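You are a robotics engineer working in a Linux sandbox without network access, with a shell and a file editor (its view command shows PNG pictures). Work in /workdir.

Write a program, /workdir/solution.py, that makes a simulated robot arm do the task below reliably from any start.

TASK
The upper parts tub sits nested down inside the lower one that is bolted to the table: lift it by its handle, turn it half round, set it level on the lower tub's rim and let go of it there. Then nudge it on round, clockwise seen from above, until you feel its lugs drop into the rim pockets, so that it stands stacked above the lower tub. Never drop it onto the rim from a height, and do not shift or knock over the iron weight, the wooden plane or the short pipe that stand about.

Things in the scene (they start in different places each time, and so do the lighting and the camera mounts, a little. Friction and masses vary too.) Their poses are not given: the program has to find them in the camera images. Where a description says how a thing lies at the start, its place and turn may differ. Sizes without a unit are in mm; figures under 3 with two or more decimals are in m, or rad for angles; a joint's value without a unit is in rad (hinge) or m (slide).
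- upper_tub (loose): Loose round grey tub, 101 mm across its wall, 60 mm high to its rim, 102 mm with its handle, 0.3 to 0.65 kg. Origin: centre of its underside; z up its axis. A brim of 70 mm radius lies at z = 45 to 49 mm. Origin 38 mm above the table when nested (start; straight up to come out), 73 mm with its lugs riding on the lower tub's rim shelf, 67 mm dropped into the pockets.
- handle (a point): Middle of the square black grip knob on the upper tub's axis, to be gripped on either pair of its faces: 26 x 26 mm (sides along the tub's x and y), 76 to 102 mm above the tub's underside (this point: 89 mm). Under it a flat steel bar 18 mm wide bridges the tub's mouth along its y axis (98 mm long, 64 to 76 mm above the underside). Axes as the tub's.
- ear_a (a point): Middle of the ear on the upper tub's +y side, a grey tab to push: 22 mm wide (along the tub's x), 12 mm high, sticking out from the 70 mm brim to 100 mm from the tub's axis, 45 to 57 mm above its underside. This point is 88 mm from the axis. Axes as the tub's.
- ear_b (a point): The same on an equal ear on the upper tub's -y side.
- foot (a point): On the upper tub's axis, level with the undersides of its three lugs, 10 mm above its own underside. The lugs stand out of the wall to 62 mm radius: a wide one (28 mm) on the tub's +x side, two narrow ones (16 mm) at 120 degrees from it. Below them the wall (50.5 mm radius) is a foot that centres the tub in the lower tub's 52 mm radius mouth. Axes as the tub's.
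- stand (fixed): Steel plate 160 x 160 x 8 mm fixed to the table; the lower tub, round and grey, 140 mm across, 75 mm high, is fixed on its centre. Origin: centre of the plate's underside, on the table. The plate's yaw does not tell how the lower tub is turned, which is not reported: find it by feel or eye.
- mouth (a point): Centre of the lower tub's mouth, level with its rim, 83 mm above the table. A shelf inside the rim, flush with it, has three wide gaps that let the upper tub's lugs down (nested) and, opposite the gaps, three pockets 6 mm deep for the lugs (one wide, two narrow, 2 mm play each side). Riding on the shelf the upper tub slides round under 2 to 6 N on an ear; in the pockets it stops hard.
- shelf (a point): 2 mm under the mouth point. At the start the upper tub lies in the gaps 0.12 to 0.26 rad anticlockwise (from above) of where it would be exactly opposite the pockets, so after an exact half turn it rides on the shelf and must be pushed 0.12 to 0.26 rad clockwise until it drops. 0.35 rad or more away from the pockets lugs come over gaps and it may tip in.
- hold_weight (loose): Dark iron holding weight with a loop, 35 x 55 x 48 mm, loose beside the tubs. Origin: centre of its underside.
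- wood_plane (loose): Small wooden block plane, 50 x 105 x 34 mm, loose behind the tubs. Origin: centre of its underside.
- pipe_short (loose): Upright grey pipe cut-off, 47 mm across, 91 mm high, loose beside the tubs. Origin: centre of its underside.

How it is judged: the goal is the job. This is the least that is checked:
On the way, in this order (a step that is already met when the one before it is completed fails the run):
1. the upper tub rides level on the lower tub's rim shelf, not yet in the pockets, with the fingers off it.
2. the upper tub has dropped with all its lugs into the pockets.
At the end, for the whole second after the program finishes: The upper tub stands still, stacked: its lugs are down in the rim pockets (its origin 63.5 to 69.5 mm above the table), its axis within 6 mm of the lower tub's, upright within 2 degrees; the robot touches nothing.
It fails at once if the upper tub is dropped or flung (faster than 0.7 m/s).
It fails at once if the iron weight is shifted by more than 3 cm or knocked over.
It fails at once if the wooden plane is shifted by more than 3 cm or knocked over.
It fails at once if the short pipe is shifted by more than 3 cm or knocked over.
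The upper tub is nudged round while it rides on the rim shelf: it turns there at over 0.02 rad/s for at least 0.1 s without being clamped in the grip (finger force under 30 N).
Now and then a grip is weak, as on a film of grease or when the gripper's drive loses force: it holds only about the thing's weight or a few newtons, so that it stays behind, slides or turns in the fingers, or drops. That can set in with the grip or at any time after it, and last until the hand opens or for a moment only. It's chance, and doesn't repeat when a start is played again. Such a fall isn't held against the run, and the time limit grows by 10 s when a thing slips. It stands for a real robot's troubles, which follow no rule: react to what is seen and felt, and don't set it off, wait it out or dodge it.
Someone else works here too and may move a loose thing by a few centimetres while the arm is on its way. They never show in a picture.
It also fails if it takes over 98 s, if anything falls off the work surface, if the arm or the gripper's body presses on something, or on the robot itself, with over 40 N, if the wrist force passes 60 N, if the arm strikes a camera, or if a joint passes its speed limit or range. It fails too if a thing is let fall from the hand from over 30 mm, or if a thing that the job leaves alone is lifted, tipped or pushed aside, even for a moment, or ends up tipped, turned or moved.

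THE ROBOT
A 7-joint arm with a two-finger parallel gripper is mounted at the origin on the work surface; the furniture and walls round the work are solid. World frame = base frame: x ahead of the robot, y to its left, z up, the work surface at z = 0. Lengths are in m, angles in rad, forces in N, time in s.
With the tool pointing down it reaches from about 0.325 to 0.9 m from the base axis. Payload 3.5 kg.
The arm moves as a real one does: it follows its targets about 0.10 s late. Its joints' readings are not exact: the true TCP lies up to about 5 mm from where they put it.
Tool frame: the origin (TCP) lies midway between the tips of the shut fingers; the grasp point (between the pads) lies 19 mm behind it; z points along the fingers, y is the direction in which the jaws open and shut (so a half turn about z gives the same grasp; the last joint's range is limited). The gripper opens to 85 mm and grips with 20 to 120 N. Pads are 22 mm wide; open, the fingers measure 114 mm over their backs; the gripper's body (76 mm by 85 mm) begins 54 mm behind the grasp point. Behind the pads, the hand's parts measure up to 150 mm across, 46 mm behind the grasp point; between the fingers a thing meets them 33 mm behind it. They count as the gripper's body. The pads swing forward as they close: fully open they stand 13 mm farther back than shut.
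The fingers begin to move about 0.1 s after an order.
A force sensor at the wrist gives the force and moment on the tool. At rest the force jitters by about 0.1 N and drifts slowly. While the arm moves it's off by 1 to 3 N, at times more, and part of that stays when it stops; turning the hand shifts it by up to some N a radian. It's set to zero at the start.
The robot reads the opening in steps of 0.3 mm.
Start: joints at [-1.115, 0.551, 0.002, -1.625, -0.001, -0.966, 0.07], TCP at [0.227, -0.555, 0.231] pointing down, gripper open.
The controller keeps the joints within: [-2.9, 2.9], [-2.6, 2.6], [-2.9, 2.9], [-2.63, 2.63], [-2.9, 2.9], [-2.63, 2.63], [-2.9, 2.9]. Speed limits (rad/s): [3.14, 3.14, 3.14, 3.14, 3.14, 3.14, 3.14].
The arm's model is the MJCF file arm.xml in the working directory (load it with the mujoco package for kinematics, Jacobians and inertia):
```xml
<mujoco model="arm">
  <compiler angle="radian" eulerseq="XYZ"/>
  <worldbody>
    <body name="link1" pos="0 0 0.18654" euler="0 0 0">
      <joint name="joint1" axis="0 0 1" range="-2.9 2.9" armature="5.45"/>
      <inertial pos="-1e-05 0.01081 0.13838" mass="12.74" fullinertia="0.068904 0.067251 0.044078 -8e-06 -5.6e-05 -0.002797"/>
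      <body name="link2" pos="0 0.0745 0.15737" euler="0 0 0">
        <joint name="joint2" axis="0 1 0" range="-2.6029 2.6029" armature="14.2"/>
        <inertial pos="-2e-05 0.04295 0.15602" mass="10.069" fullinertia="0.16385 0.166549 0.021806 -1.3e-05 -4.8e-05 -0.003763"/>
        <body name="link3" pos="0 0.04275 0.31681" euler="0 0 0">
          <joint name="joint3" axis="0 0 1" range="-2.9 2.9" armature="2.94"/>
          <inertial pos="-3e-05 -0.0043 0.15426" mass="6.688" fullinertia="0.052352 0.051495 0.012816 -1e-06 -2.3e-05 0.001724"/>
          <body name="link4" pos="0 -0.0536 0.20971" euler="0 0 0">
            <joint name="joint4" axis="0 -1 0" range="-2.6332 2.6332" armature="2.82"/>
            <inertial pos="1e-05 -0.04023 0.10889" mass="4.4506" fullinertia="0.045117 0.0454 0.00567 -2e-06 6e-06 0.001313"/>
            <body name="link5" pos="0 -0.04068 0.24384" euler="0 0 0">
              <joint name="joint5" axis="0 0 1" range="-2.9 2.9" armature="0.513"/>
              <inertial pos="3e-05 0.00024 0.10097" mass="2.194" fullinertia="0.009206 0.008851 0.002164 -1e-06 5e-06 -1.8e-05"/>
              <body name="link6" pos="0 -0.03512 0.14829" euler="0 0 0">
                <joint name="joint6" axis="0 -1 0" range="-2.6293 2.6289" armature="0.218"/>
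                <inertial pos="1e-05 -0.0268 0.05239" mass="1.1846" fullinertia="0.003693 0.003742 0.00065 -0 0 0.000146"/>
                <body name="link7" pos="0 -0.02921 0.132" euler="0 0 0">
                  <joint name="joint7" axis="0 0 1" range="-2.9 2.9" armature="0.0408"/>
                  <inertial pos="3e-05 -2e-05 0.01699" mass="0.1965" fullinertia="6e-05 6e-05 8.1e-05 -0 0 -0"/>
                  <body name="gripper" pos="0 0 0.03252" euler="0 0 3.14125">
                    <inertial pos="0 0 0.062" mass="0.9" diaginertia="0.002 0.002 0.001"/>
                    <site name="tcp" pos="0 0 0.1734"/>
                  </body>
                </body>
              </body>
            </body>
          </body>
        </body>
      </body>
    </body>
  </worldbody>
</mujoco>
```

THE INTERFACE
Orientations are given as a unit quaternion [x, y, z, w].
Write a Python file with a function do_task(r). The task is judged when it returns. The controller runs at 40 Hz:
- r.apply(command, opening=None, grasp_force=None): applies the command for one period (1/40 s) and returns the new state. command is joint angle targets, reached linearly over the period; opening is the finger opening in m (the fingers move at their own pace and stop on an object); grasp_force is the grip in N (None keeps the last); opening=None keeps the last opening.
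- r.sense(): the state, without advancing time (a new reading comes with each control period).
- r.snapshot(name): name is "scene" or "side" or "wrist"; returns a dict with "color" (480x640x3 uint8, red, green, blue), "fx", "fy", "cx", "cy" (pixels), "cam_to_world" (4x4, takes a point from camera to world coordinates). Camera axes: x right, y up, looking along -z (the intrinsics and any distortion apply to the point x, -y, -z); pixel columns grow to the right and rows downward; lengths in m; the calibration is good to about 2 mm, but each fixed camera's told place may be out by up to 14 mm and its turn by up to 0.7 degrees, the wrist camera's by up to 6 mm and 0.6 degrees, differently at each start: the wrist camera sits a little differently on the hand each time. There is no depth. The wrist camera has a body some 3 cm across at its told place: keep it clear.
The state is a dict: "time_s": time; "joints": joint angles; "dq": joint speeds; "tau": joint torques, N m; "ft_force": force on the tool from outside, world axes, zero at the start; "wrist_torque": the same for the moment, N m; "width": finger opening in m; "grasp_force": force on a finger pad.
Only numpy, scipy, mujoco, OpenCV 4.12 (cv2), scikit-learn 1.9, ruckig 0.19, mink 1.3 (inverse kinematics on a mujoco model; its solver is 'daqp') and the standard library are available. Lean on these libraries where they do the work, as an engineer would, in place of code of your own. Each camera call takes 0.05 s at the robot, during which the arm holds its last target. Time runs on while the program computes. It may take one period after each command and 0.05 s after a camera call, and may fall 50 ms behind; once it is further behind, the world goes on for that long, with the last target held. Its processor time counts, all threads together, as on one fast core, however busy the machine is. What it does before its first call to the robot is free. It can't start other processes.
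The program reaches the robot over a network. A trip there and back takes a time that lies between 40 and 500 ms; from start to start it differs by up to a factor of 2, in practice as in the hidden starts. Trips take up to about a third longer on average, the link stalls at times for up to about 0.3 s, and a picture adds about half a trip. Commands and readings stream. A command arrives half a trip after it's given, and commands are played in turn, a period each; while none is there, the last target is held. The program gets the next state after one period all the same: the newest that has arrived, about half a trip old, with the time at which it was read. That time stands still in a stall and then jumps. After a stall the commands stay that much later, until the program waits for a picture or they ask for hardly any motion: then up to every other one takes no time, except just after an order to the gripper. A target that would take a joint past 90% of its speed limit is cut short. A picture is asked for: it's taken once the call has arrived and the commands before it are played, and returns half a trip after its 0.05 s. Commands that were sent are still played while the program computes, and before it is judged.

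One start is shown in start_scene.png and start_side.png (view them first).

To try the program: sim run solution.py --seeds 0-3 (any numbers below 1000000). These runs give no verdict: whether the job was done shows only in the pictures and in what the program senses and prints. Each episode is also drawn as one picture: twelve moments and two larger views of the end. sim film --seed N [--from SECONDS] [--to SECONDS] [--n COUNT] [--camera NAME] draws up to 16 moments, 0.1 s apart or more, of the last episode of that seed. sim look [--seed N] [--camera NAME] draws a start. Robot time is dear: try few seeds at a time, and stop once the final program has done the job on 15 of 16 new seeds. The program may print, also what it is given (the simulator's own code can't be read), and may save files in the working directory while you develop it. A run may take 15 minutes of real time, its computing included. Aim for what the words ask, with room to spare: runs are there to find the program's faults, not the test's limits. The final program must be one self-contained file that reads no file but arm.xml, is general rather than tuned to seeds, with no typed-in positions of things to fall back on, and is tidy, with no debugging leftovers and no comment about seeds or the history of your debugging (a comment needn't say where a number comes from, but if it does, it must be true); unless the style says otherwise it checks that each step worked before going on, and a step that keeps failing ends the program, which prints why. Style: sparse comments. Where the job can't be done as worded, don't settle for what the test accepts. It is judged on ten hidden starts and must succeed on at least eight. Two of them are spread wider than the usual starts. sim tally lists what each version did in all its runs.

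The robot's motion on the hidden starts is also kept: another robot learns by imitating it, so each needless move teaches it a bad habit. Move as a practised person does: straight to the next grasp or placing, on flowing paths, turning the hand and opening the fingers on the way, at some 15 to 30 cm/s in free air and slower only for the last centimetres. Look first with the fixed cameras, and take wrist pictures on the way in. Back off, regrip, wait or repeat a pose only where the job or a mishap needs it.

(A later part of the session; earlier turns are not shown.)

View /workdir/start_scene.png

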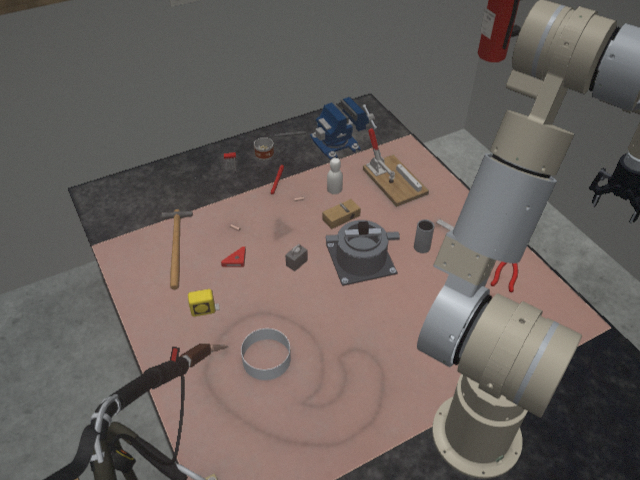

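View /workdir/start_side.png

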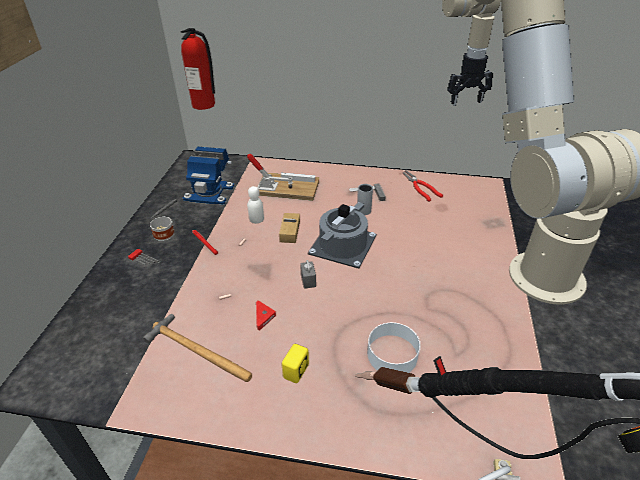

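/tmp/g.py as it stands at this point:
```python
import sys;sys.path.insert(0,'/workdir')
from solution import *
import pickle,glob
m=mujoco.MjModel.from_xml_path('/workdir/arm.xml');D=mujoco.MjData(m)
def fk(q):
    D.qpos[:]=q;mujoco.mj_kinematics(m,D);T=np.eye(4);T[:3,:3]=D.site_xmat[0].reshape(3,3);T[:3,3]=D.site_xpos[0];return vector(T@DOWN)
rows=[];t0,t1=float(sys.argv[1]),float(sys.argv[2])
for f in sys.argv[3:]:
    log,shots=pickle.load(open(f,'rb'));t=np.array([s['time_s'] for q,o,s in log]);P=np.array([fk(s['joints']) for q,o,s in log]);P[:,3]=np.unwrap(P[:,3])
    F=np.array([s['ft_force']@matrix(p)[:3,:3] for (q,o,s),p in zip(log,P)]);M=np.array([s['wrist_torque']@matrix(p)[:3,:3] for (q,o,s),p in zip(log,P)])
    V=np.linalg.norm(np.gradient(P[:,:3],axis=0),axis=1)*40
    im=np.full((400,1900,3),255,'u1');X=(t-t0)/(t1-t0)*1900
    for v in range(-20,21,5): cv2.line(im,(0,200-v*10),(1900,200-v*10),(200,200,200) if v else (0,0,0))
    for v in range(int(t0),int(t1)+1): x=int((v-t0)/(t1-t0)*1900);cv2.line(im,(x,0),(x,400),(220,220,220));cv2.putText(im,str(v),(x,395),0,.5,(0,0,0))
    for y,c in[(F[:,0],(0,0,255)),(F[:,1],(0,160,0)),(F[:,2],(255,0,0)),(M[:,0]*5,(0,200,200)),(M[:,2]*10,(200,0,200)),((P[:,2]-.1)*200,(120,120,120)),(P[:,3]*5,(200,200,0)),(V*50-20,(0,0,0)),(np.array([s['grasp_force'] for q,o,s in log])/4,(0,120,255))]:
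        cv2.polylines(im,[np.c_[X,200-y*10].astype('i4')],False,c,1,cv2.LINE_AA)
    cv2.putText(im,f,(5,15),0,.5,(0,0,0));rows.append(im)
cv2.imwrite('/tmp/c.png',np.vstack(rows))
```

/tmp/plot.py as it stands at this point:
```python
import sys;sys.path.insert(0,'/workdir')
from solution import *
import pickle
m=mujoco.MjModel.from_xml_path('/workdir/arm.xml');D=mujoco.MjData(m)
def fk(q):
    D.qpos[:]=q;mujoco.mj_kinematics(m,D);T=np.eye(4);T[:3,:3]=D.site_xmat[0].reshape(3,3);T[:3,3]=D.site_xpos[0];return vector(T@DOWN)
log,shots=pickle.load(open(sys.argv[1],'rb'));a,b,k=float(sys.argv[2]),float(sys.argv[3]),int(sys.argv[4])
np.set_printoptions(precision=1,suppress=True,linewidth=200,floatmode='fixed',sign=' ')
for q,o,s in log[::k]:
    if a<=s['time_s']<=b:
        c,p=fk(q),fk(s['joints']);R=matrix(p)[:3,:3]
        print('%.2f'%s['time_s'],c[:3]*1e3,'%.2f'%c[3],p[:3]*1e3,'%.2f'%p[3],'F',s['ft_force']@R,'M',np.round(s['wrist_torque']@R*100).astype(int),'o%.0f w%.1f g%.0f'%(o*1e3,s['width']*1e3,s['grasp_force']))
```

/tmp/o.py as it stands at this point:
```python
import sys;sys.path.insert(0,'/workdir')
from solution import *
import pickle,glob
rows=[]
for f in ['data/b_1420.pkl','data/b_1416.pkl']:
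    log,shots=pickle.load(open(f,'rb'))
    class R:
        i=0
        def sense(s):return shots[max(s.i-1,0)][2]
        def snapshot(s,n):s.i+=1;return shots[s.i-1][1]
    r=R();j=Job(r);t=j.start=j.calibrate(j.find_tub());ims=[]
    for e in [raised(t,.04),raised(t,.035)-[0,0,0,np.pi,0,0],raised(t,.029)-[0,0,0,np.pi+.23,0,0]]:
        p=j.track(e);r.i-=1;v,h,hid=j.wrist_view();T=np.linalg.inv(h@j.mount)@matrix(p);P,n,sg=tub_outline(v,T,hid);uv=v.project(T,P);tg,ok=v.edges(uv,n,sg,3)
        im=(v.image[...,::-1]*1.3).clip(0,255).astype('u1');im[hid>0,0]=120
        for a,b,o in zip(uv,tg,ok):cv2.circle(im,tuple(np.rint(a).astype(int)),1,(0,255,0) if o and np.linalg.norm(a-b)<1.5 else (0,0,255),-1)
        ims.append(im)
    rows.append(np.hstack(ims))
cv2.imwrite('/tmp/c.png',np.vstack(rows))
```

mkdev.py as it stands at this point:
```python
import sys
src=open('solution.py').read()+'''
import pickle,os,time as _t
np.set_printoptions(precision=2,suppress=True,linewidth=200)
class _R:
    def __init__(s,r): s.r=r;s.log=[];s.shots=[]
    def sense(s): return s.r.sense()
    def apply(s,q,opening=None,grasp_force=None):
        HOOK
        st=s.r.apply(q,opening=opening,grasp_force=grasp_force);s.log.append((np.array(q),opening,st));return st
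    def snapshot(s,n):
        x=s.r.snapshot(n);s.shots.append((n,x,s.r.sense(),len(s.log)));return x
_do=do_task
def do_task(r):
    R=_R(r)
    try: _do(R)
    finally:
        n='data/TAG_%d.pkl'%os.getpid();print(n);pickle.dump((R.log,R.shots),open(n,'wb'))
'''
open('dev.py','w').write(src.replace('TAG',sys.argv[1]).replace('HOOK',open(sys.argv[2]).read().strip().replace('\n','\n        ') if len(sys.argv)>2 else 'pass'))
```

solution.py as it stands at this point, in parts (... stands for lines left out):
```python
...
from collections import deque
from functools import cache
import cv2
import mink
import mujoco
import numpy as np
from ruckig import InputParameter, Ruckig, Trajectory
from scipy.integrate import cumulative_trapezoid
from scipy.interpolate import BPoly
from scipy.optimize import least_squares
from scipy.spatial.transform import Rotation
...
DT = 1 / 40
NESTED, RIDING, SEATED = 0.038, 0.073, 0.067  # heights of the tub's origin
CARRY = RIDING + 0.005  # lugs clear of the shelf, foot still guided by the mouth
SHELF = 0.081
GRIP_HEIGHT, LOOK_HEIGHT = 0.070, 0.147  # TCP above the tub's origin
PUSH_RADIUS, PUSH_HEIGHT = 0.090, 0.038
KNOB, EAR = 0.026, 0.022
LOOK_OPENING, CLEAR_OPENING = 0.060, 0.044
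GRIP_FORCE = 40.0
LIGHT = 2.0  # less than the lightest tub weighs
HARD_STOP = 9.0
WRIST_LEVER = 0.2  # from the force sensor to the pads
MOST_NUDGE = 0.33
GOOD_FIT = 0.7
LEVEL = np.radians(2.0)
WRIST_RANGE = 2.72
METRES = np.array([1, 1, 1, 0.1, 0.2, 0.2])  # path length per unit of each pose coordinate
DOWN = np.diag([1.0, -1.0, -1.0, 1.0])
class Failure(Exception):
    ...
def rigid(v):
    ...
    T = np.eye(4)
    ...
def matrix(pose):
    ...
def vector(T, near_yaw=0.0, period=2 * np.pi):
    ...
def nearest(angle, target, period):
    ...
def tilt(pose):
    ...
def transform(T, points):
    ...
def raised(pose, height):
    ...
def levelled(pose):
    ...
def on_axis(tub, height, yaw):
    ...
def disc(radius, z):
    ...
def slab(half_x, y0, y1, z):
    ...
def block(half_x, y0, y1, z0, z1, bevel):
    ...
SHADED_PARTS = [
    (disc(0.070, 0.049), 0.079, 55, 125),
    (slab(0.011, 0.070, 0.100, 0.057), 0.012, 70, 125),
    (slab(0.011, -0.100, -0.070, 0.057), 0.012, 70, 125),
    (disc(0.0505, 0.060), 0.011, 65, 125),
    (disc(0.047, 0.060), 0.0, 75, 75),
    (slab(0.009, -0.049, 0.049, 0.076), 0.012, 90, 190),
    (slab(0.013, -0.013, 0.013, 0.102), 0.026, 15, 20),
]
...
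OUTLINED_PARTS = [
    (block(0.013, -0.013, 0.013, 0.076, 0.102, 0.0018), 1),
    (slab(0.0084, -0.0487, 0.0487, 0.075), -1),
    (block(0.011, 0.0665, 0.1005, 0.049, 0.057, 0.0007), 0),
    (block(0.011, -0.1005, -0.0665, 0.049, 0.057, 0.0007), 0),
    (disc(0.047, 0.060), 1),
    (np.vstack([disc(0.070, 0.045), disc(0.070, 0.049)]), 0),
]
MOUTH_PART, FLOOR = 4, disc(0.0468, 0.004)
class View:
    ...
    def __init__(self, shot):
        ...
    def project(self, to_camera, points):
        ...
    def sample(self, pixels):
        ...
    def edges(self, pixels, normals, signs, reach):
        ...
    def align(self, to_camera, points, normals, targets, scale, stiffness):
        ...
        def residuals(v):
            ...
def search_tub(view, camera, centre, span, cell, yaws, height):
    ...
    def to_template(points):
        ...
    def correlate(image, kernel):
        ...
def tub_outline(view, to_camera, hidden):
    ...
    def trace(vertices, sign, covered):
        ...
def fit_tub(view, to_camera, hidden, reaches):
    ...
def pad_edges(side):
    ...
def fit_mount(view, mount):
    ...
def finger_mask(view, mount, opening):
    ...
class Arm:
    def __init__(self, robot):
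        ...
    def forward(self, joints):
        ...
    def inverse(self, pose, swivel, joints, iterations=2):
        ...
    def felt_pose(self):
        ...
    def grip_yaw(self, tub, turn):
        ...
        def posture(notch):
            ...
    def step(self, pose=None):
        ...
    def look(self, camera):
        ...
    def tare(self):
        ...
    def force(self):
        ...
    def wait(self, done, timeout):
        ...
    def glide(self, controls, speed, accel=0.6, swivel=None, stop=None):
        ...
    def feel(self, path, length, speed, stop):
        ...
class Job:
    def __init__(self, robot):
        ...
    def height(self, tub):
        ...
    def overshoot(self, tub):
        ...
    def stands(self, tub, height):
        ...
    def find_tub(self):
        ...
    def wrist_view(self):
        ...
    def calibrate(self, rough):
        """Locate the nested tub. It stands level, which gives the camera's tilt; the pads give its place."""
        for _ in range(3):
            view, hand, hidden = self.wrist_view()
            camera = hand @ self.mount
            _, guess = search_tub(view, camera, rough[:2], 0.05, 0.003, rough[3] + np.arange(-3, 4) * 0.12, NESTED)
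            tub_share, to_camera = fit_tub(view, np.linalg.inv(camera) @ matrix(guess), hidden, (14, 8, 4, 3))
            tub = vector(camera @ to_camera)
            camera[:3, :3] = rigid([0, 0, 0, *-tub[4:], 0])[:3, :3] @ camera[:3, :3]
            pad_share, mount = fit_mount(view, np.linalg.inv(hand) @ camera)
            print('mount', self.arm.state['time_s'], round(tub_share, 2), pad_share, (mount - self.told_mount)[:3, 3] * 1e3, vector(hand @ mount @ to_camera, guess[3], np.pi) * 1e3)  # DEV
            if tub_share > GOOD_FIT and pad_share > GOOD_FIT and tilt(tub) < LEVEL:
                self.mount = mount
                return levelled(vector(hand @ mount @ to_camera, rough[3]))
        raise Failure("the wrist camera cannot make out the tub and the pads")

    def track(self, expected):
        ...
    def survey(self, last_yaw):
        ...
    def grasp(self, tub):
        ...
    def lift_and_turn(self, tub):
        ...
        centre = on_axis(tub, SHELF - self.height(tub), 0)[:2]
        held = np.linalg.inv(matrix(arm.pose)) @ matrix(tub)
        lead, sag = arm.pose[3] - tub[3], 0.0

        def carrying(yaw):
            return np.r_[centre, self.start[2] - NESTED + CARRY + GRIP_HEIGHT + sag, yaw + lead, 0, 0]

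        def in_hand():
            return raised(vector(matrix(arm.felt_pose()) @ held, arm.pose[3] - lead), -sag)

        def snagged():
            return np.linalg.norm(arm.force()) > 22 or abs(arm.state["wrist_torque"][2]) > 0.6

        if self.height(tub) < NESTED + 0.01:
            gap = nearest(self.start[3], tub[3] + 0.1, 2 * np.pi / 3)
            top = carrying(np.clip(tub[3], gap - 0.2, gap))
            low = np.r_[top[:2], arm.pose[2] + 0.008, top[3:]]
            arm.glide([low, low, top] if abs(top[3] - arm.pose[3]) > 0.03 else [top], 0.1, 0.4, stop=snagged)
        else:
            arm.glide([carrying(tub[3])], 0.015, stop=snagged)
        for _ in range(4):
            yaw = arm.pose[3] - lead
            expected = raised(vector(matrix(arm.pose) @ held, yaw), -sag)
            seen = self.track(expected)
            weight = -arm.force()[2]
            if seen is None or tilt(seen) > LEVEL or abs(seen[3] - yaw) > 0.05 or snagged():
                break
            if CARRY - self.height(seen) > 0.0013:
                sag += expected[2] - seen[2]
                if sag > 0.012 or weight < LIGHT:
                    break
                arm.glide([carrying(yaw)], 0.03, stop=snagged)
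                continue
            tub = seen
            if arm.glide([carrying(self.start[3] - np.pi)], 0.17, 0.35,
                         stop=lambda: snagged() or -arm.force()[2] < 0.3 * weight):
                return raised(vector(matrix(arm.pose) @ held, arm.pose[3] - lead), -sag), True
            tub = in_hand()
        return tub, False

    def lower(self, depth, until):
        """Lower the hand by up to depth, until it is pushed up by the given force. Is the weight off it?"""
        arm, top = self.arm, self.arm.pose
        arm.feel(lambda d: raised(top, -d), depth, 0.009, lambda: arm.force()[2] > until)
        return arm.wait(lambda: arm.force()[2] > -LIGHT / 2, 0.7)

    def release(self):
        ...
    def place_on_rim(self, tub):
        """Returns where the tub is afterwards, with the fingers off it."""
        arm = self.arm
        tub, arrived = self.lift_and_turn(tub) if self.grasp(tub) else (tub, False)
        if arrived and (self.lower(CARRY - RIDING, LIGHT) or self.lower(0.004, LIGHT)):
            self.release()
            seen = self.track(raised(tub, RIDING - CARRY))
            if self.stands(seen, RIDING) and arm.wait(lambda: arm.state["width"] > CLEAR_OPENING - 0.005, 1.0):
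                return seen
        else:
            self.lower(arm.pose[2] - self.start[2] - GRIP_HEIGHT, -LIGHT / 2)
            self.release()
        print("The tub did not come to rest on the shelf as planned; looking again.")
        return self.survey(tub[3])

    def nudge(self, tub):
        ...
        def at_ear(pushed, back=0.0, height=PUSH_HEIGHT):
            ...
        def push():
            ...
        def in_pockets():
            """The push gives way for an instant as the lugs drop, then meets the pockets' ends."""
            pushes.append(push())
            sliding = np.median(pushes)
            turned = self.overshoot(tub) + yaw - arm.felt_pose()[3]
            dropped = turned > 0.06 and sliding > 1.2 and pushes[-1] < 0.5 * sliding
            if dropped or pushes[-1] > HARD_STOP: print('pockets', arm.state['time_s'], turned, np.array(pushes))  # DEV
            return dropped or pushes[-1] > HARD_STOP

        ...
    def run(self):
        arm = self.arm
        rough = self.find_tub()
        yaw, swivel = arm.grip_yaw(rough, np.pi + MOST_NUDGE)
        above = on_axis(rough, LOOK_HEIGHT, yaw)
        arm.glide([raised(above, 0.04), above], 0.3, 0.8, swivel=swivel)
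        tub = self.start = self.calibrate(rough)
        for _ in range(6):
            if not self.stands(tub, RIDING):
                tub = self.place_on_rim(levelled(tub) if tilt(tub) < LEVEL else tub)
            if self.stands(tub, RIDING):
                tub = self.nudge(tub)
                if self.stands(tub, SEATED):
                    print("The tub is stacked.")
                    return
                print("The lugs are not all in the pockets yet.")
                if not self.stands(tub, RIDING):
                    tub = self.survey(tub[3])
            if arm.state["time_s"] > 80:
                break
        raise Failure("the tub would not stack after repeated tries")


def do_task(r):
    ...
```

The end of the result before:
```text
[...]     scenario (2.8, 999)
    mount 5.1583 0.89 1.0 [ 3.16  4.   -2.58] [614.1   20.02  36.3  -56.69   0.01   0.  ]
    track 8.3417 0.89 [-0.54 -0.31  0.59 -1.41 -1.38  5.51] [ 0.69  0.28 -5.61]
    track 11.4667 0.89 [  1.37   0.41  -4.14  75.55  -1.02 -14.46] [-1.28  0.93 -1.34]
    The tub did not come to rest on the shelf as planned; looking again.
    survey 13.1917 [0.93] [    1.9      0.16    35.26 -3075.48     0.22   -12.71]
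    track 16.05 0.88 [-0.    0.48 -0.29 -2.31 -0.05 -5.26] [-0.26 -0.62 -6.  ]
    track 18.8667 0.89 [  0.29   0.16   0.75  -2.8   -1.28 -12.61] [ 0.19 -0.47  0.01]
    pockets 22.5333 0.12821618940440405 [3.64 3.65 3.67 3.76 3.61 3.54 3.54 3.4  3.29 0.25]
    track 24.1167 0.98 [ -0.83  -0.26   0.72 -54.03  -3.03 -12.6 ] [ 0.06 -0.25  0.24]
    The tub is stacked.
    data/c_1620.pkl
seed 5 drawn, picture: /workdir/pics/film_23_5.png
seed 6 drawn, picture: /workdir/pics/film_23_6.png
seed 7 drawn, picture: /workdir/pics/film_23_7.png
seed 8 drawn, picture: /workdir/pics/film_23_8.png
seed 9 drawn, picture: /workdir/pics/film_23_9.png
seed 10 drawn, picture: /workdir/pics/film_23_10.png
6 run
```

```bash
cd /workdir; python /tmp/g.py 7 25 data/c_1620.pkl data/c_1581.pkl data/c_1583.pkl data/c_1582.pkl; python /tmp/plot.py data/c_1581.pkl 21 22.3 1
```

View /tmp/c.png

```text
21.01 [ 493.5  110.1  109.8] -1.72 [ 491.0  110.8  109.7] -1.69 F [-0.0 -1.3 -0.2] M [-24   0   0] o44 w43.9 g1
21.03 [ 493.7  110.0  109.8] -1.72 [ 491.2  110.7  109.7] -1.69 F [ 0.3 -1.4 -0.6] M [-24   0   0] o44 w43.9 g1
21.06 [ 493.9  110.0  109.8] -1.72 [ 491.5  110.6  109.7] -1.70 F [ 0.5 -1.2 -0.6] M [-22   2  -1] o44 w43.9 g1
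21.08 [ 494.1  109.9  109.8] -1.73 [ 491.7  110.6  109.7] -1.70 F [ 0.4 -1.3 -0.8] M [-22   0  -1] o44 w43.9 g1
21.11 [ 494.3  109.9  109.8] -1.73 [ 491.9  110.5  109.7] -1.70 F [ 0.3 -1.3 -0.6] M [-21  -1   0] o44 w43.9 g1
21.13 [ 494.5  109.8  109.8] -1.73 [ 492.1  110.5  109.7] -1.70 F [ 0.4 -1.3 -0.6] M [-19  -1   1] o44 w43.9 g1
21.14 [ 494.7  109.8  109.8] -1.73 [ 492.1  110.5  109.7] -1.70 F [ 0.6 -1.1 -0.7] M [-21  -2   1] o44 w43.9 g1
21.14 [ 494.9  109.7  109.8] -1.74 [ 492.1  110.5  109.7] -1.70 F [ 0.6 -1.1 -0.7] M [-21  -2   1] o44 w43.9 g1
21.16 [ 495.1  109.6  109.8] -1.74 [ 492.2  110.4  109.7] -1.71 F [ 0.6 -1.2 -0.6] M [-21  -1   0] o44 w43.9 g1
21.18 [ 495.3  109.6  109.8] -1.74 [ 492.4  110.4  109.7] -1.71 F [ 0.4 -1.0 -0.6] M [-19   0   1] o44 w43.9 g1
21.26 [ 495.5  109.5  109.8] -1.74 [ 493.1  110.2  109.7] -1.71 F [ 0.3 -1.1 -0.7] M [-22   2  -2] o44 w43.9 g1
21.28 [ 495.7  109.5  109.8] -1.74 [ 493.2  110.2  109.7] -1.72 F [ 0.4 -1.2 -0.7] M [-21   1  -2] o44 w43.9 g1
21.31 [ 495.9  109.4  109.8] -1.75 [ 493.4  110.1  109.7] -1.72 F [ 0.4 -1.0 -0.4] M [-8 -1  0] o44 w43.9 g0
21.33 [ 496.0  109.4  109.8] -1.75 [ 494.0  110.1  109.8] -1.72 F [ 0.3  0.0 -0.0] M [ 0  0 -1] o44 w43.9 g0
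21.35 [ 496.2  109.3  109.8] -1.75 [ 494.4  110.1  109.9] -1.72 F [-0.0  0.3 -0.1] M [ 2  2  0] o44 w43.9 g0
21.38 [ 496.4  109.2  109.8] -1.75 [ 494.7  110.1  110.0] -1.72 F [ 0.1  0.4  0.1] M [ 3  0  0] o44 w43.9 g0
21.40 [ 496.6  109.2  109.8] -1.76 [ 494.9  110.0  110.0] -1.73 F [ 0.4  0.4  0.2] M [ 2  1  0] o44 w43.9 g0
21.43 [ 496.8  109.1  109.8] -1.76 [ 495.0  110.0  110.0] -1.73 F [ 0.4  0.1  0.3] M [ 1  0  0] o44 w43.9 g0
21.45 [ 497.0  109.1  109.8] -1.76 [ 495.1  109.9  109.9] -1.73 F [ 0.2  0.2  0.3] M [ 1  0  0] o44 w43.9 g0
21.47 [ 497.2  109.0  109.8] -1.76 [ 495.2  109.9  109.9] -1.73 F [ 0.2 -0.1  0.2] M [ 1  0  1] o44 w43.9 g0
21.47 [ 497.4  108.9  109.8] -1.76 [ 495.2  109.9  109.9] -1.73 F [ 0.2 -0.1  0.2] M [ 1  0  1] o44 w43.9 g0
21.48 [ 497.6  108.9  109.8] -1.77 [ 495.3  109.8  109.9] -1.73 F [ 0.2 -0.1  0.2] M [ 1  1  0] o44 w43.9 g0
21.51 [ 497.8  108.8  109.8] -1.77 [ 495.3  109.7  109.9] -1.74 F [ 0.1 -0.2  0.3] M [-6  3  0] o44 w43.9 g0
21.57 [ 498.0  108.7  109.8] -1.77 [ 495.4  109.5  109.8] -1.74 F [ 0.0 -1.0  0.5] M [-21   4  -2] o44 w43.9 g1
21.60 [ 498.2  108.7  109.8] -1.77 [ 495.4  109.5  109.8] -1.74 F [-0.0 -1.5  0.5] M [-26   6  -2] o44 w43.9 g1
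21.62 [ 498.3  108.6  109.8] -1.78 [ 495.5  109.4  109.7] -1.75 F [ 0.2 -1.2  0.2] M [-24   4  -2] o44 w43.9 g1
21.64 [ 498.5  108.5  109.8] -1.78 [ 495.6  109.3  109.7] -1.75 F [ 0.2 -1.3  0.5] M [-27   0  -2] o44 w43.9 g1
21.67 [ 498.7  108.5  109.8] -1.78 [ 495.8  109.2  109.7] -1.75 F [ 0.1 -0.8  0.9] M [-25   1  -1] o44 w43.9 g1
21.67 [ 498.9  108.4  109.8] -1.78 [ 495.8  109.2  109.7] -1.75 F [ 0.1 -0.8  0.9] M [-25   1  -1] o44 w43.9 g1
21.68 [ 499.1  108.3  109.8] -1.78 [ 496.0  109.2  109.7] -1.75 F [ 0.3 -1.0  1.1] M [-25  -1  -1] o44 w43.9 g1
21.71 [ 499.3  108.3  109.8] -1.79 [ 496.2  109.1  109.7] -1.75 F [ 0.7 -1.0  0.8] M [-24  -4  -2] o44 w43.9 g1
21.73 [ 499.5  108.2  109.8] -1.79 [ 496.4  109.0  109.7] -1.76 F [ 0.8 -0.9  0.6] M [-23  -6   0] o44 w43.9 g1
21.79 [ 499.7  108.1  109.8] -1.79 [ 497.0  108.9  109.7] -1.76 F [ 0.9 -0.7  0.5] M [-21  -7   0] o44 w43.9 g1
21.83 [ 499.9  108.1  109.8] -1.79 [ 497.3  108.8  109.7] -1.77 F [ 0.9 -0.8  0.9] M [-20  -8   1] o44 w43.9 g1
21.86 [ 500.1  108.0  109.8] -1.80 [ 497.5  108.7  109.7] -1.77 F [ 0.8 -0.6  0.8] M [-20  -9   1] o44 w43.9 g1
21.87 [ 500.2  107.9  109.8] -1.80 [ 497.6  108.7  109.7] -1.77 F [ 0.8 -0.6  0.7] M [-19  -8   2] o44 w43.9 g1
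21.89 [ 500.4  107.9  109.8] -1.80 [ 497.8  108.6  109.7] -1.77 F [ 1.0 -0.6  0.8] M [-18  -8   2] o44 w43.9 g0
21.92 [ 500.6  107.8  109.8] -1.80 [ 498.0  108.6  109.7] -1.77 F [ 0.7 -0.6  0.5] M [-18  -8   1] o44 w43.9 g0
21.95 [ 500.8  107.7  109.8] -1.80 [ 498.3  108.5  109.7] -1.78 F [ 0.6 -0.9  0.4] M [-19  -7   1] o44 w43.9 g1
21.98 [ 501.0  107.7  109.8] -1.81 [ 498.5  108.5  109.7] -1.78 F [ 0.4 -0.8  0.5] M [-20  -3   1] o44 w43.9 g1
22.00 [ 501.2  107.6  109.8] -1.81 [ 498.7  108.4  109.7] -1.78 F [ 0.4 -0.8  0.7] M [-20  -1  -1] o44 w43.9 g1
22.02 [ 501.4  107.5  109.8] -1.81 [ 498.9  108.4  109.7] -1.78 F [ 0.4 -1.1  0.7] M [-24  -1   1] o44 w43.9 g1
22.02 [ 501.6  107.4  109.8] -1.81 [ 498.9  108.4  109.7] -1.78 F [ 0.4 -1.1  0.7] M [-24  -1   1] o44 w43.9 g1
22.02 [ 501.8  107.4  109.8] -1.82 [ 498.9  108.4  109.7] -1.78 F [ 0.4 -1.1  0.7] M [-24  -1   1] o44 w43.9 g1
22.02 [ 501.9  107.3  109.8] -1.82 [ 498.9  108.4  109.7] -1.78 F [ 0.4 -1.1  0.7] M [-24  -1   1] o44 w43.9 g1
22.02 [ 501.9  107.3  109.8] -1.82 [ 498.9  108.4  109.7] -1.78 F [ 0.4 -1.1  0.7] M [-24  -1   1] o44 w43.9 g1
22.13 [ 501.9  107.3  109.8] -1.82 [ 499.4  108.2  109.7] -1.79 F [ 0.2 -2.0  1.0] M [-43   9   0] o44 w43.9 g1
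22.16 [ 502.1  107.2  109.8] -1.82 [ 499.6  108.1  109.7] -1.79 F [ 0.0 -2.5  1.4] M [-49  11   0] o44 w43.9 g1
22.18 [ 502.3  107.2  109.8] -1.82 [ 499.7  108.1  109.7] -1.80 F [-0.3 -2.8  1.6] M [-57  17  -1] o44 w43.9 g1
22.23 [ 502.5  107.1  109.8] -1.82 [ 500.0  108.1  109.7] -1.80 F [-1.3 -3.5  2.4] M [-70  29  -2] o44 w43.9 g2
22.26 [ 502.7  107.0  109.8] -1.83 [ 500.1  108.1  109.7] -1.80 F [-1.1 -3.6  2.8] M [-82  29  -2] o44 w43.9 g2
22.27 [ 502.9  106.9  109.8] -1.83 [ 500.1  108.1  109.7] -1.80 F [-0.9 -3.8  2.5] M [-82  30  -1] o44 w43.9 g2
22.29 [ 503.1  106.9  109.8] -1.83 [ 500.1  108.1  109.7] -1.80 F [-0.9 -3.8  2.6] M [-84  30  -2] o44 w43.9 g2
```

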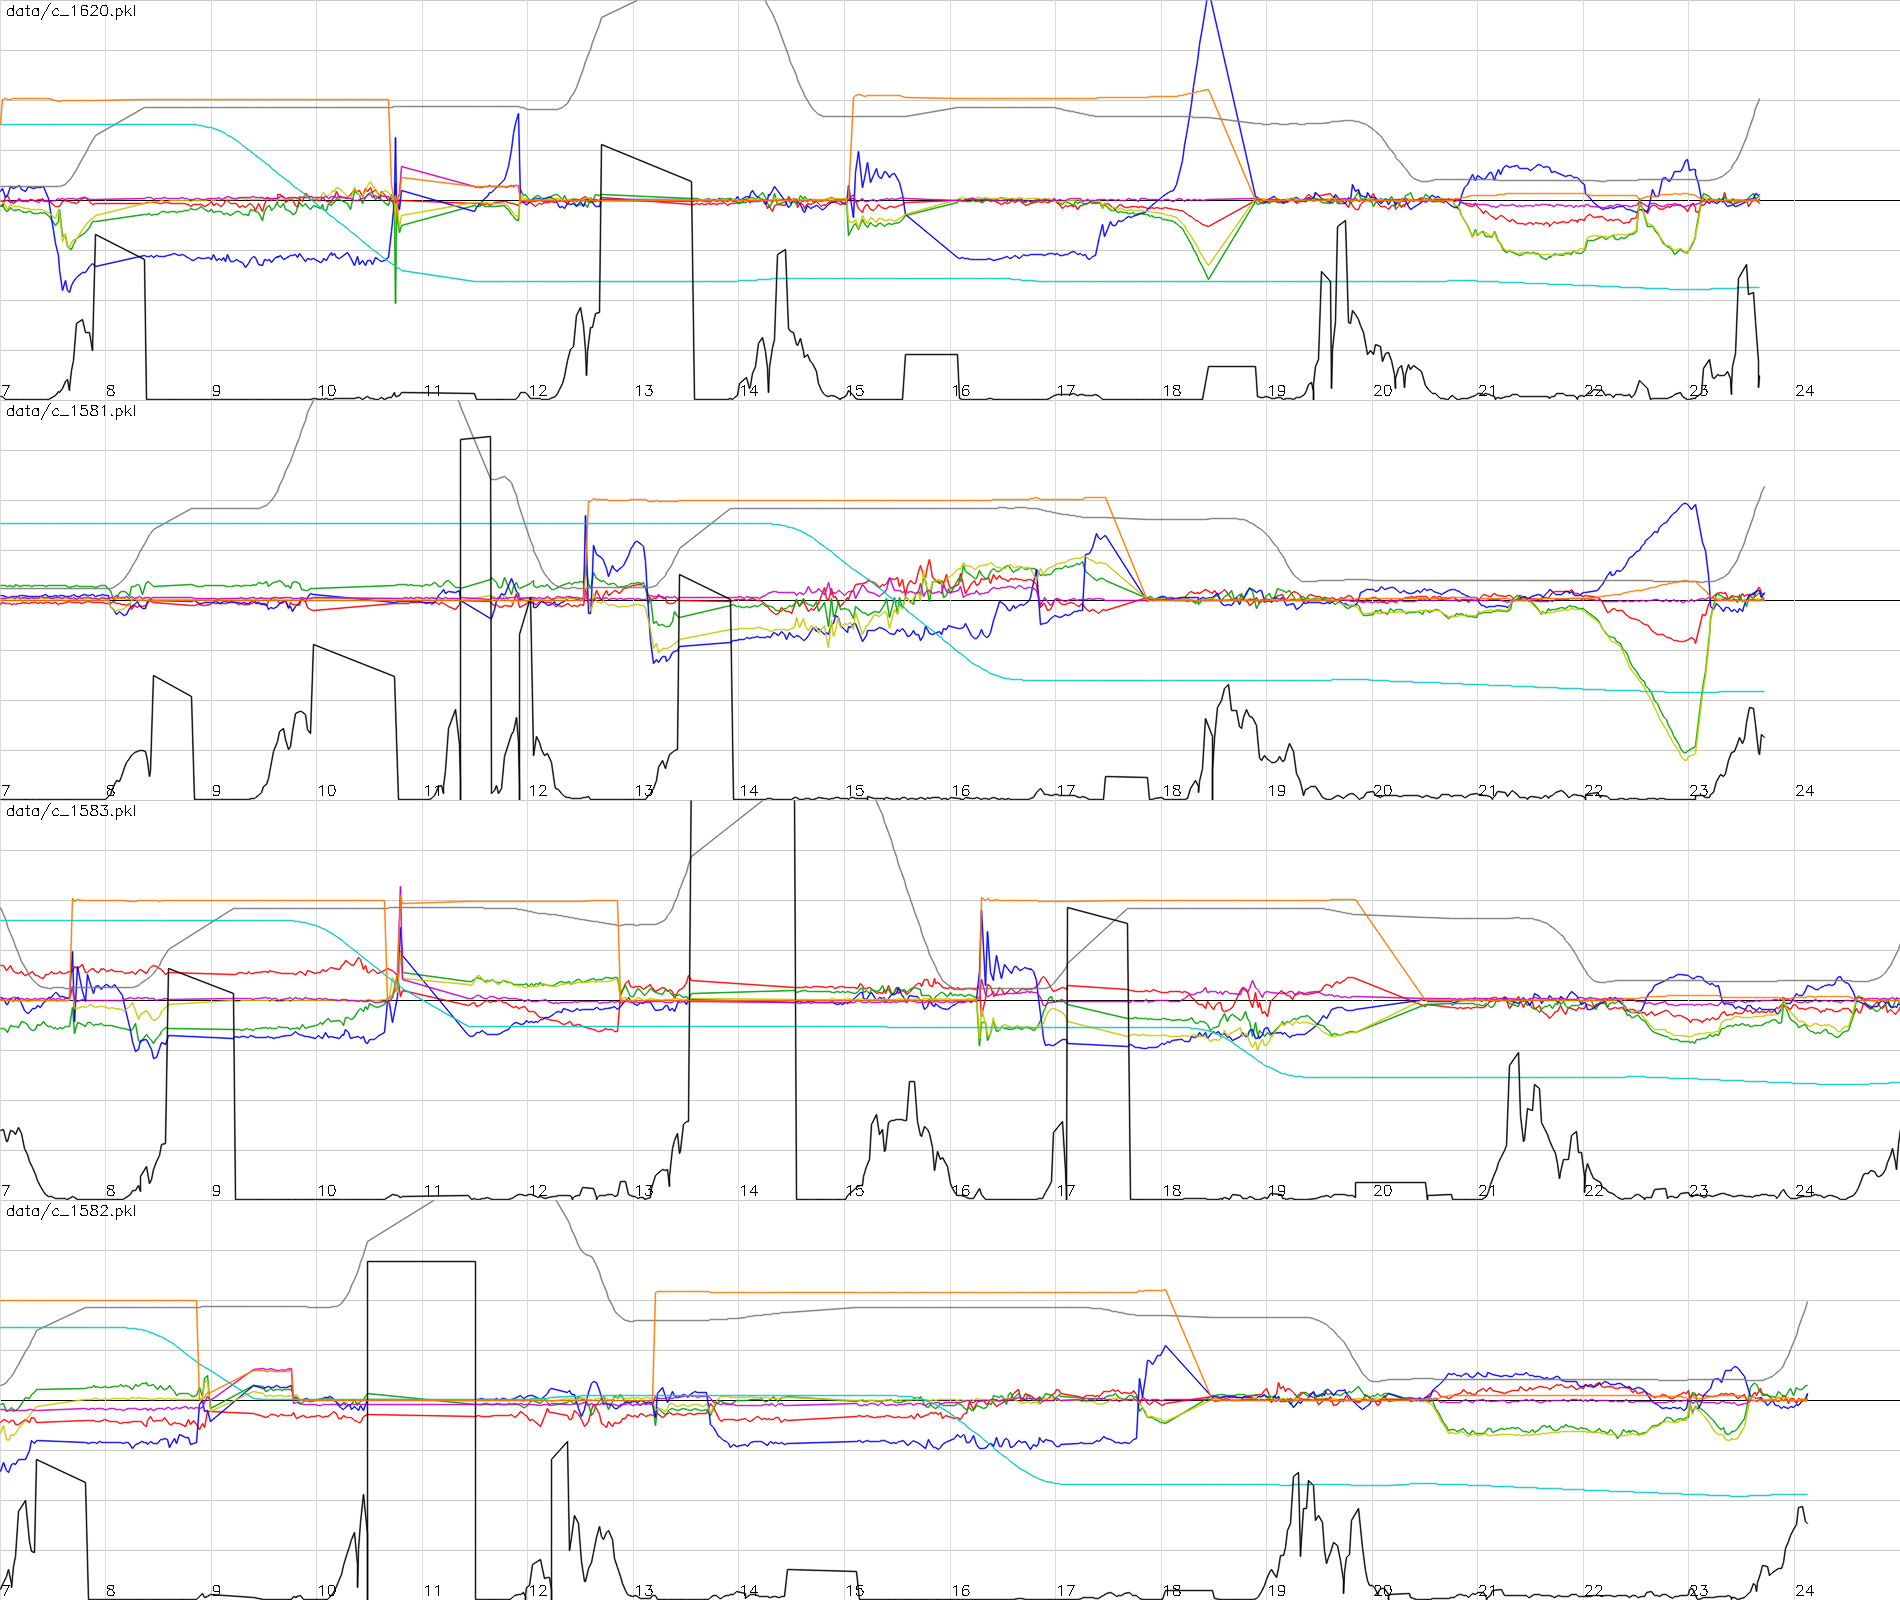

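```bash
cd /workdir; python - <<'E'
s=open('solution.py').read()
def rep(a,b):
    global s
    assert a in s,a
    s=s.replace(a,b)
rep("turned > 0.06 and sliding > 1.2 and pushes[-1] < 0.5 * sliding","turned > 0.04 and sliding > 0.6 and pushes[-1] < 0.55 * sliding - 0.1")
rep('''    def lower(self, depth, until):
        """Lower the hand by up to depth, until it is pushed up by the given force. Is the weight off it?"""''','''    def lower(self, depth, speed, until):
        """Lower the hand by up to depth, until the upward force passes until. Tells if the weight is off it."""''')
rep("depth, 0.009, lambda","depth, speed, lambda")
rep("self.lower(CARRY - RIDING, LIGHT) or self.lower(0.004, LIGHT)","self.lower(CARRY - RIDING, 0.01, LIGHT) or self.lower(0.004, 0.003, -LIGHT / 2)")
rep("GRIP_HEIGHT, -LIGHT / 2)","GRIP_HEIGHT, 0.007, -LIGHT / 2)")
rep('''rough[3]))
        raise Failure("the wrist''','''rough[3]))
            rough = guess
            self.arm.glide([on_axis(rough, LOOK_HEIGHT, self.arm.pose[3])], 0.15)
        raise Failure("the wrist''')
rep('''        def in_hand():
            return raised(vector(matrix(arm.felt_pose()) @ held, arm.pose[3] - lead), -sag)
''','''        def in_hand(hand):
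            return raised(vector(matrix(hand) @ held, hand[3] - lead), -sag)
''')
rep("expected = raised(vector(matrix(arm.pose) @ held, yaw), -sag)","expected = in_hand(arm.pose)")
rep("return raised(vector(matrix(arm.pose) @ held, arm.pose[3] - lead), -sag), True","return in_hand(arm.pose), True")
rep("tub = in_hand()","tub = in_hand(arm.felt_pose())")
rep('print("The tub is stacked.")','''print(f"Stacked: origin {1e3 * self.height(tub):.1f} mm high, tilt {np.degrees(tilt(tub)):.1f} deg,"
                          f" nudged {self.overshoot(tub):.2f} rad.")''')
rep("> 80:","> 78:")
open('solution.py','w').write(s)
E
cat > /tmp/o.py <<'E'
import sys;sys.path.insert(0,'/workdir')
import solution;from solution import *
import pickle,glob
out=[]
def pr(*a):
    if a[0]=='coarse': out.append('c%.2f/%.2f'%(a[1][0][0],a[1][1][0]))
    if a[0]=='mount': out.append('m%.2f/%.2f '%a[2:4]+str(np.round(a[5][:3],1)))
    if a[0]=='track': out.append('t%.2f z%.1f'%(a[2],a[3][2]))
solution.print=pr;rng=np.random.default_rng(0)
for f in sorted(glob.glob('data/b_*'))+['data/c_1580.pkl','data/c_1583.pkl']:
  log,shots=pickle.load(open(f,'rb'))
  for g,nz,bl in[(1,0,0),(.45,3,0),(1.5,2,0),(.7,4,1.)]:
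    class R:
        i=0
        def sense(s):return shots[max(s.i-1,0)][2]
        def apply(s,*a,**k):raise Failure('retry')
        def snapshot(s,n):
            s.i+=1;x=shots[s.i-1][1];c=x['color'].astype('f4')
            if bl:c=cv2.GaussianBlur(c,(0,0),bl)
            return {**x,'color':(c*g+rng.normal(0,1,c.shape)*nz).clip(0,255).astype('u1')}
    out.clear()
    try:
        r=R();j=Job(r);t=j.start=j.calibrate(j.find_tub());j.track(raised(t,.04))
        r.i=len(shots)-2;j.track(raised(t,.035)-[0,0,0,np.pi,0,0])
    except Failure as e: out.append(str(e))
    print(g,*out)
E
OMP_NUM_THREADS=1 python /tmp/o.py;  python mkdev.py d hook.txt; sim run dev.py --seeds 11-14
```

```text
1 c0.65/0.58 m0.90/1.00 [526.2 -19.8  36.5] t0.90 z-0.1 t0.89 z0.1
0.45 c0.61/0.57 m0.90/1.00 [526.2 -19.8  36.5] t0.89 z-0.1 t0.88 z0.1
1.5 c0.65/0.58 m0.90/1.00 [526.2 -19.8  36.5] t0.91 z-0.1 t0.89 z0.1
0.7 c0.64/0.59 m0.89/1.00 [526.1 -19.9  36.6] t0.85 z-0.1 t0.85 z-0.1
1 c0.60/0.56 m0.86/1.00 [460.2   3.9  35.5] t0.88 z0.7 t0.88 z1.0
0.45 c0.59/0.55 m0.86/1.00 [460.2   3.9  35.5] t0.88 z0.7 t0.89 z1.0
1.5 c0.60/0.57 m0.86/1.00 [460.2   3.9  35.5] t0.88 z0.7 t0.89 z1.0
0.7 c0.59/0.55 m0.83/1.00 [460.2   3.8  35.4] t0.79 z0.9 t0.86 z1.2
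1 c0.64/0.64 m0.93/1.00 [565.2  30.5  36.2] t0.93 z0.6 t0.93 z0.7
0.45 c0.60/0.62 m0.91/1.00 [565.2  30.4  36.2] t0.91 z0.7 t0.92 z0.7
1.5 c0.65/0.65 m0.93/1.00 [565.2  30.5  36.2] t0.93 z0.6 t0.93 z0.7
0.7 c0.62/0.63 m0.89/1.00 [565.2  30.4  36.1] t0.90 z0.7 t0.90 z0.8
1 c0.59/0.56 m0.86/1.00 [575.4  42.6  36. ] t0.93 z0.8 t0.91 z1.1
0.45 c0.57/0.55 m0.86/1.00 [575.4  42.6  36. ] t0.92 z0.8 t0.91 z1.1
1.5 c0.59/0.57 m0.86/1.00 [575.4  42.6  36.1] t0.94 z0.7 t0.91 z1.0
0.7 c0.59/0.57 m0.85/1.00 [575.4  42.6  36. ] t0.86 z0.9 t0.86 z1.2
1 c0.64/0.58 m0.84/1.00 [614.1  47.   35.8] t0.87 z1.3 t0.88 z1.3
0.45 c0.60/0.56 m0.83/1.00 [614.1  47.1  35.9] t0.85 z1.3 t0.87 z1.3
1.5 c0.64/0.60 m0.85/1.00 [614.1  47.   36. ] t0.88 z1.3 t0.88 z1.3
0.7 c0.61/0.57 m0.83/1.00 [614.   47.   35.8] t0.84 z1.2 t0.84 z1.3
1 c0.68/0.59 m0.90/1.00 [519.1 148.8  35.9] t0.84 z1.0 t0.87 z0.6
0.45 c0.64/0.59 m0.86/1.00 [519.  148.7  35.9] t0.82 z0.9 t0.87 z0.6
1.5 c0.66/0.59 m0.90/1.00 [519.1 148.7  35.9] t0.84 z1.0 t0.87 z0.6
0.7 c0.66/0.59 m0.87/0.99 [519.1 148.7  35.9] t0.79 z1.0 t0.82 z0.7
seed 11: stopped at 9.76 s: joint 7 passed its speed limit (9.76 s, 0.39 s of it while the program computed)
  peaks (forces smoothed over 0.04 s; joint_speed as a share of its limit): {'wrist_N': 7.77, 'joint_speed': 1.23}
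  printed:
    coarse [(0.58, array([ 0.46, -0.01, -0.52])), (0.54, array([ 0.49, -0.01, -0.26]))]
    scenario (1.35, 999)
    mount 4.725 0.94 1.0 [ 4.46  0.09 -1.76] [ 475.44   -9.35   36.26 -446.39    0.01   -0.01]
    track 7.95 0.9 [-0.02 -0.11  0.12 -1.88  3.09  1.77] [-0.29  0.07 -3.48]
    data/d_1725.pkl
seed 12: ran (23.62 s, 0.68 s of it while the program computed)
  peaks (forces smoothed over 0.04 s; joint_speed as a share of its limit): {'wrist_N': 10.23, 'joint_speed': 0.57}
  printed:
    coarse [(0.59, array([ 0.55,  0.07, -0.26])), (0.57, array([ 0.55,  0.07, -0.26]))]
    scenario (2.0, 5)
    mount 4.8667 0.94 1.0 [-2.17  0.35  4.14] [ 546.31   68.21   36.37 -374.26   -0.     -0.01]
    track 8.0167 0.21 [  -3.32   -6.72   -3.78    0.34 -123.6    79.49] [ 0.18 -0.23  0.1 ]
    The tub did not come to rest on the shelf as planned; looking again.
    survey 9.5333 [0.92] [-0.88  0.52 -0.32 -2.15  1.99  0.43]
    track 12.8333 0.91 [-0.34 -0.51  0.78 -1.63 -0.81  1.73] [ 2.26  0.6  -6.54]
    track 16.8833 0.92 [  1.26   0.55   0.76  -2.67   1.93 -13.19] [-0.88  0.9   0.31]
    pockets 20.6583 0.14138959000745954 [2.71 2.79 2.67 2.73 2.37 2.12 1.87 1.75 1.38 0.87]
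    track 22.2083 0.96 [ -0.23  -1.27   0.28 -40.19  -3.79 -11.85] [-0.81  1.11  0.18]
    Stacked: origin 67.3 mm high, tilt 0.7 deg, nudged 0.18 rad.
    data/d_1723.pkl
seed 13: ran (27.77 s, 1.05 s of it while the program computed)
  peaks (forces smoothed over 0.04 s; joint_speed as a share of its limit): {'wrist_N': 8.79, 'joint_speed': 0.57}
  printed:
    coarse [(0.65, array([ 0.62,  0.06, -0.26])), (0.58, array([ 0.62,  0.06, -0.26]))]
    scenario (0.5, 6)
    mount 4.8083 0.94 1.0 [ 0.7  -1.63  3.44] [ 627.27   63.56   36.58 -351.68   -0.02   -0.  ]
    track 8.1 0.91 [-0.25 -0.    0.41 -1.46 -0.48  3.18] [-0.2  -0.09 -5.19]
    track 9.5917 0.16 [  -7.12   -6.68   -8.84   17.78 -102.01  133.19] [-1.01  0.17 -0.  ]
    The tub did not come to rest on the shelf as planned; looking again.
    survey 11.1167 [0.91] [   1.17    1.56   -0.15 -588.76    8.83   -4.97]
    track 16.1 0.9 [-0.89 -0.2   0.85 -1.46  9.06  0.72] [ 0.99 -0.31 -5.32]
    track 20.0333 0.91 [  0.44  -0.65   0.77   1.45  -2.68 -12.43] [0.06 1.66 0.14]
    pockets 24.7667 0.1854336697599699 [2.47 2.38 2.4  2.36 2.36 2.17 2.13 2.11 2.12 1.07]
    track 26.275 0.99 [ -0.83  -1.23   0.43 -46.11  -5.03 -10.88] [ 0.21  1.53 -0.2 ]
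    Stacked: origin 67.4 mm high, tilt 0.7 deg, nudged 0.23 rad.
    data/d_1728.pkl
seed 14: ran (25.78 s, 0.71 s of it while the program computed)
  peaks (forces smoothed over 0.04 s; joint_speed as a share of its limit): {'wrist_N': 9.33, 'joint_speed': 0.6}
  printed:
    coarse [(0.65, array([0.48, 0.07, 0.26])), (0.57, array([0.51, 0.05, 0.26]))]
    scenario (0.25, 5)
    mount 4.875 0.89 1.0 [ 2.26 -1.23  1.45] [488.81  47.18  35.75 196.54   0.01  -0.01]
    track 8.0 0.89 [-0.52 -0.37  0.59 -0.54 -5.22  1.57] [ 0.44  0.02 -6.09]
    track 9.3583 0.12 [ -3.66  -1.79  -6.62 -15.83 -90.82  41.61] [-0.15 -0.42 -0.15]
    The tub did not come to rest on the shelf as planned; looking again.
    survey 10.9667 [0.97] [   0.03    1.      0.02 -347.26    9.54   -2.36]
    track 15.4083 0.88 [-0.3  -1.62  0.49 -1.48  1.25  2.8 ] [-0.09 -0.32 -6.25]
    track 19.5167 0.9 [  0.39   0.19   0.74  -1.71  -0.46 -15.39] [-0.31 -0.55 -0.12]
    pockets 22.775 0.08564382767041123 [ 3.43  3.19  3.    2.78  2.67  2.52  2.41  2.37  2.37 -0.  ]
    track 24.3667 0.96 [  1.38  -1.22   0.51 -34.89  -1.07 -16.87] [-0.7  -0.49 -0.43]
    Stacked: origin 67.5 mm high, tilt 1.0 deg, nudged 0.12 rad.
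    data/d_1730.pkl
seed 11 drawn, picture: /workdir/pics/film_27_11.png
seed 12 drawn, picture: /workdir/pics/film_27_12.png
seed 13 drawn, picture: /workdir/pics/film_27_13.png
seed 14 drawn, picture: /workdir/pics/film_27_14.png
4 run
```

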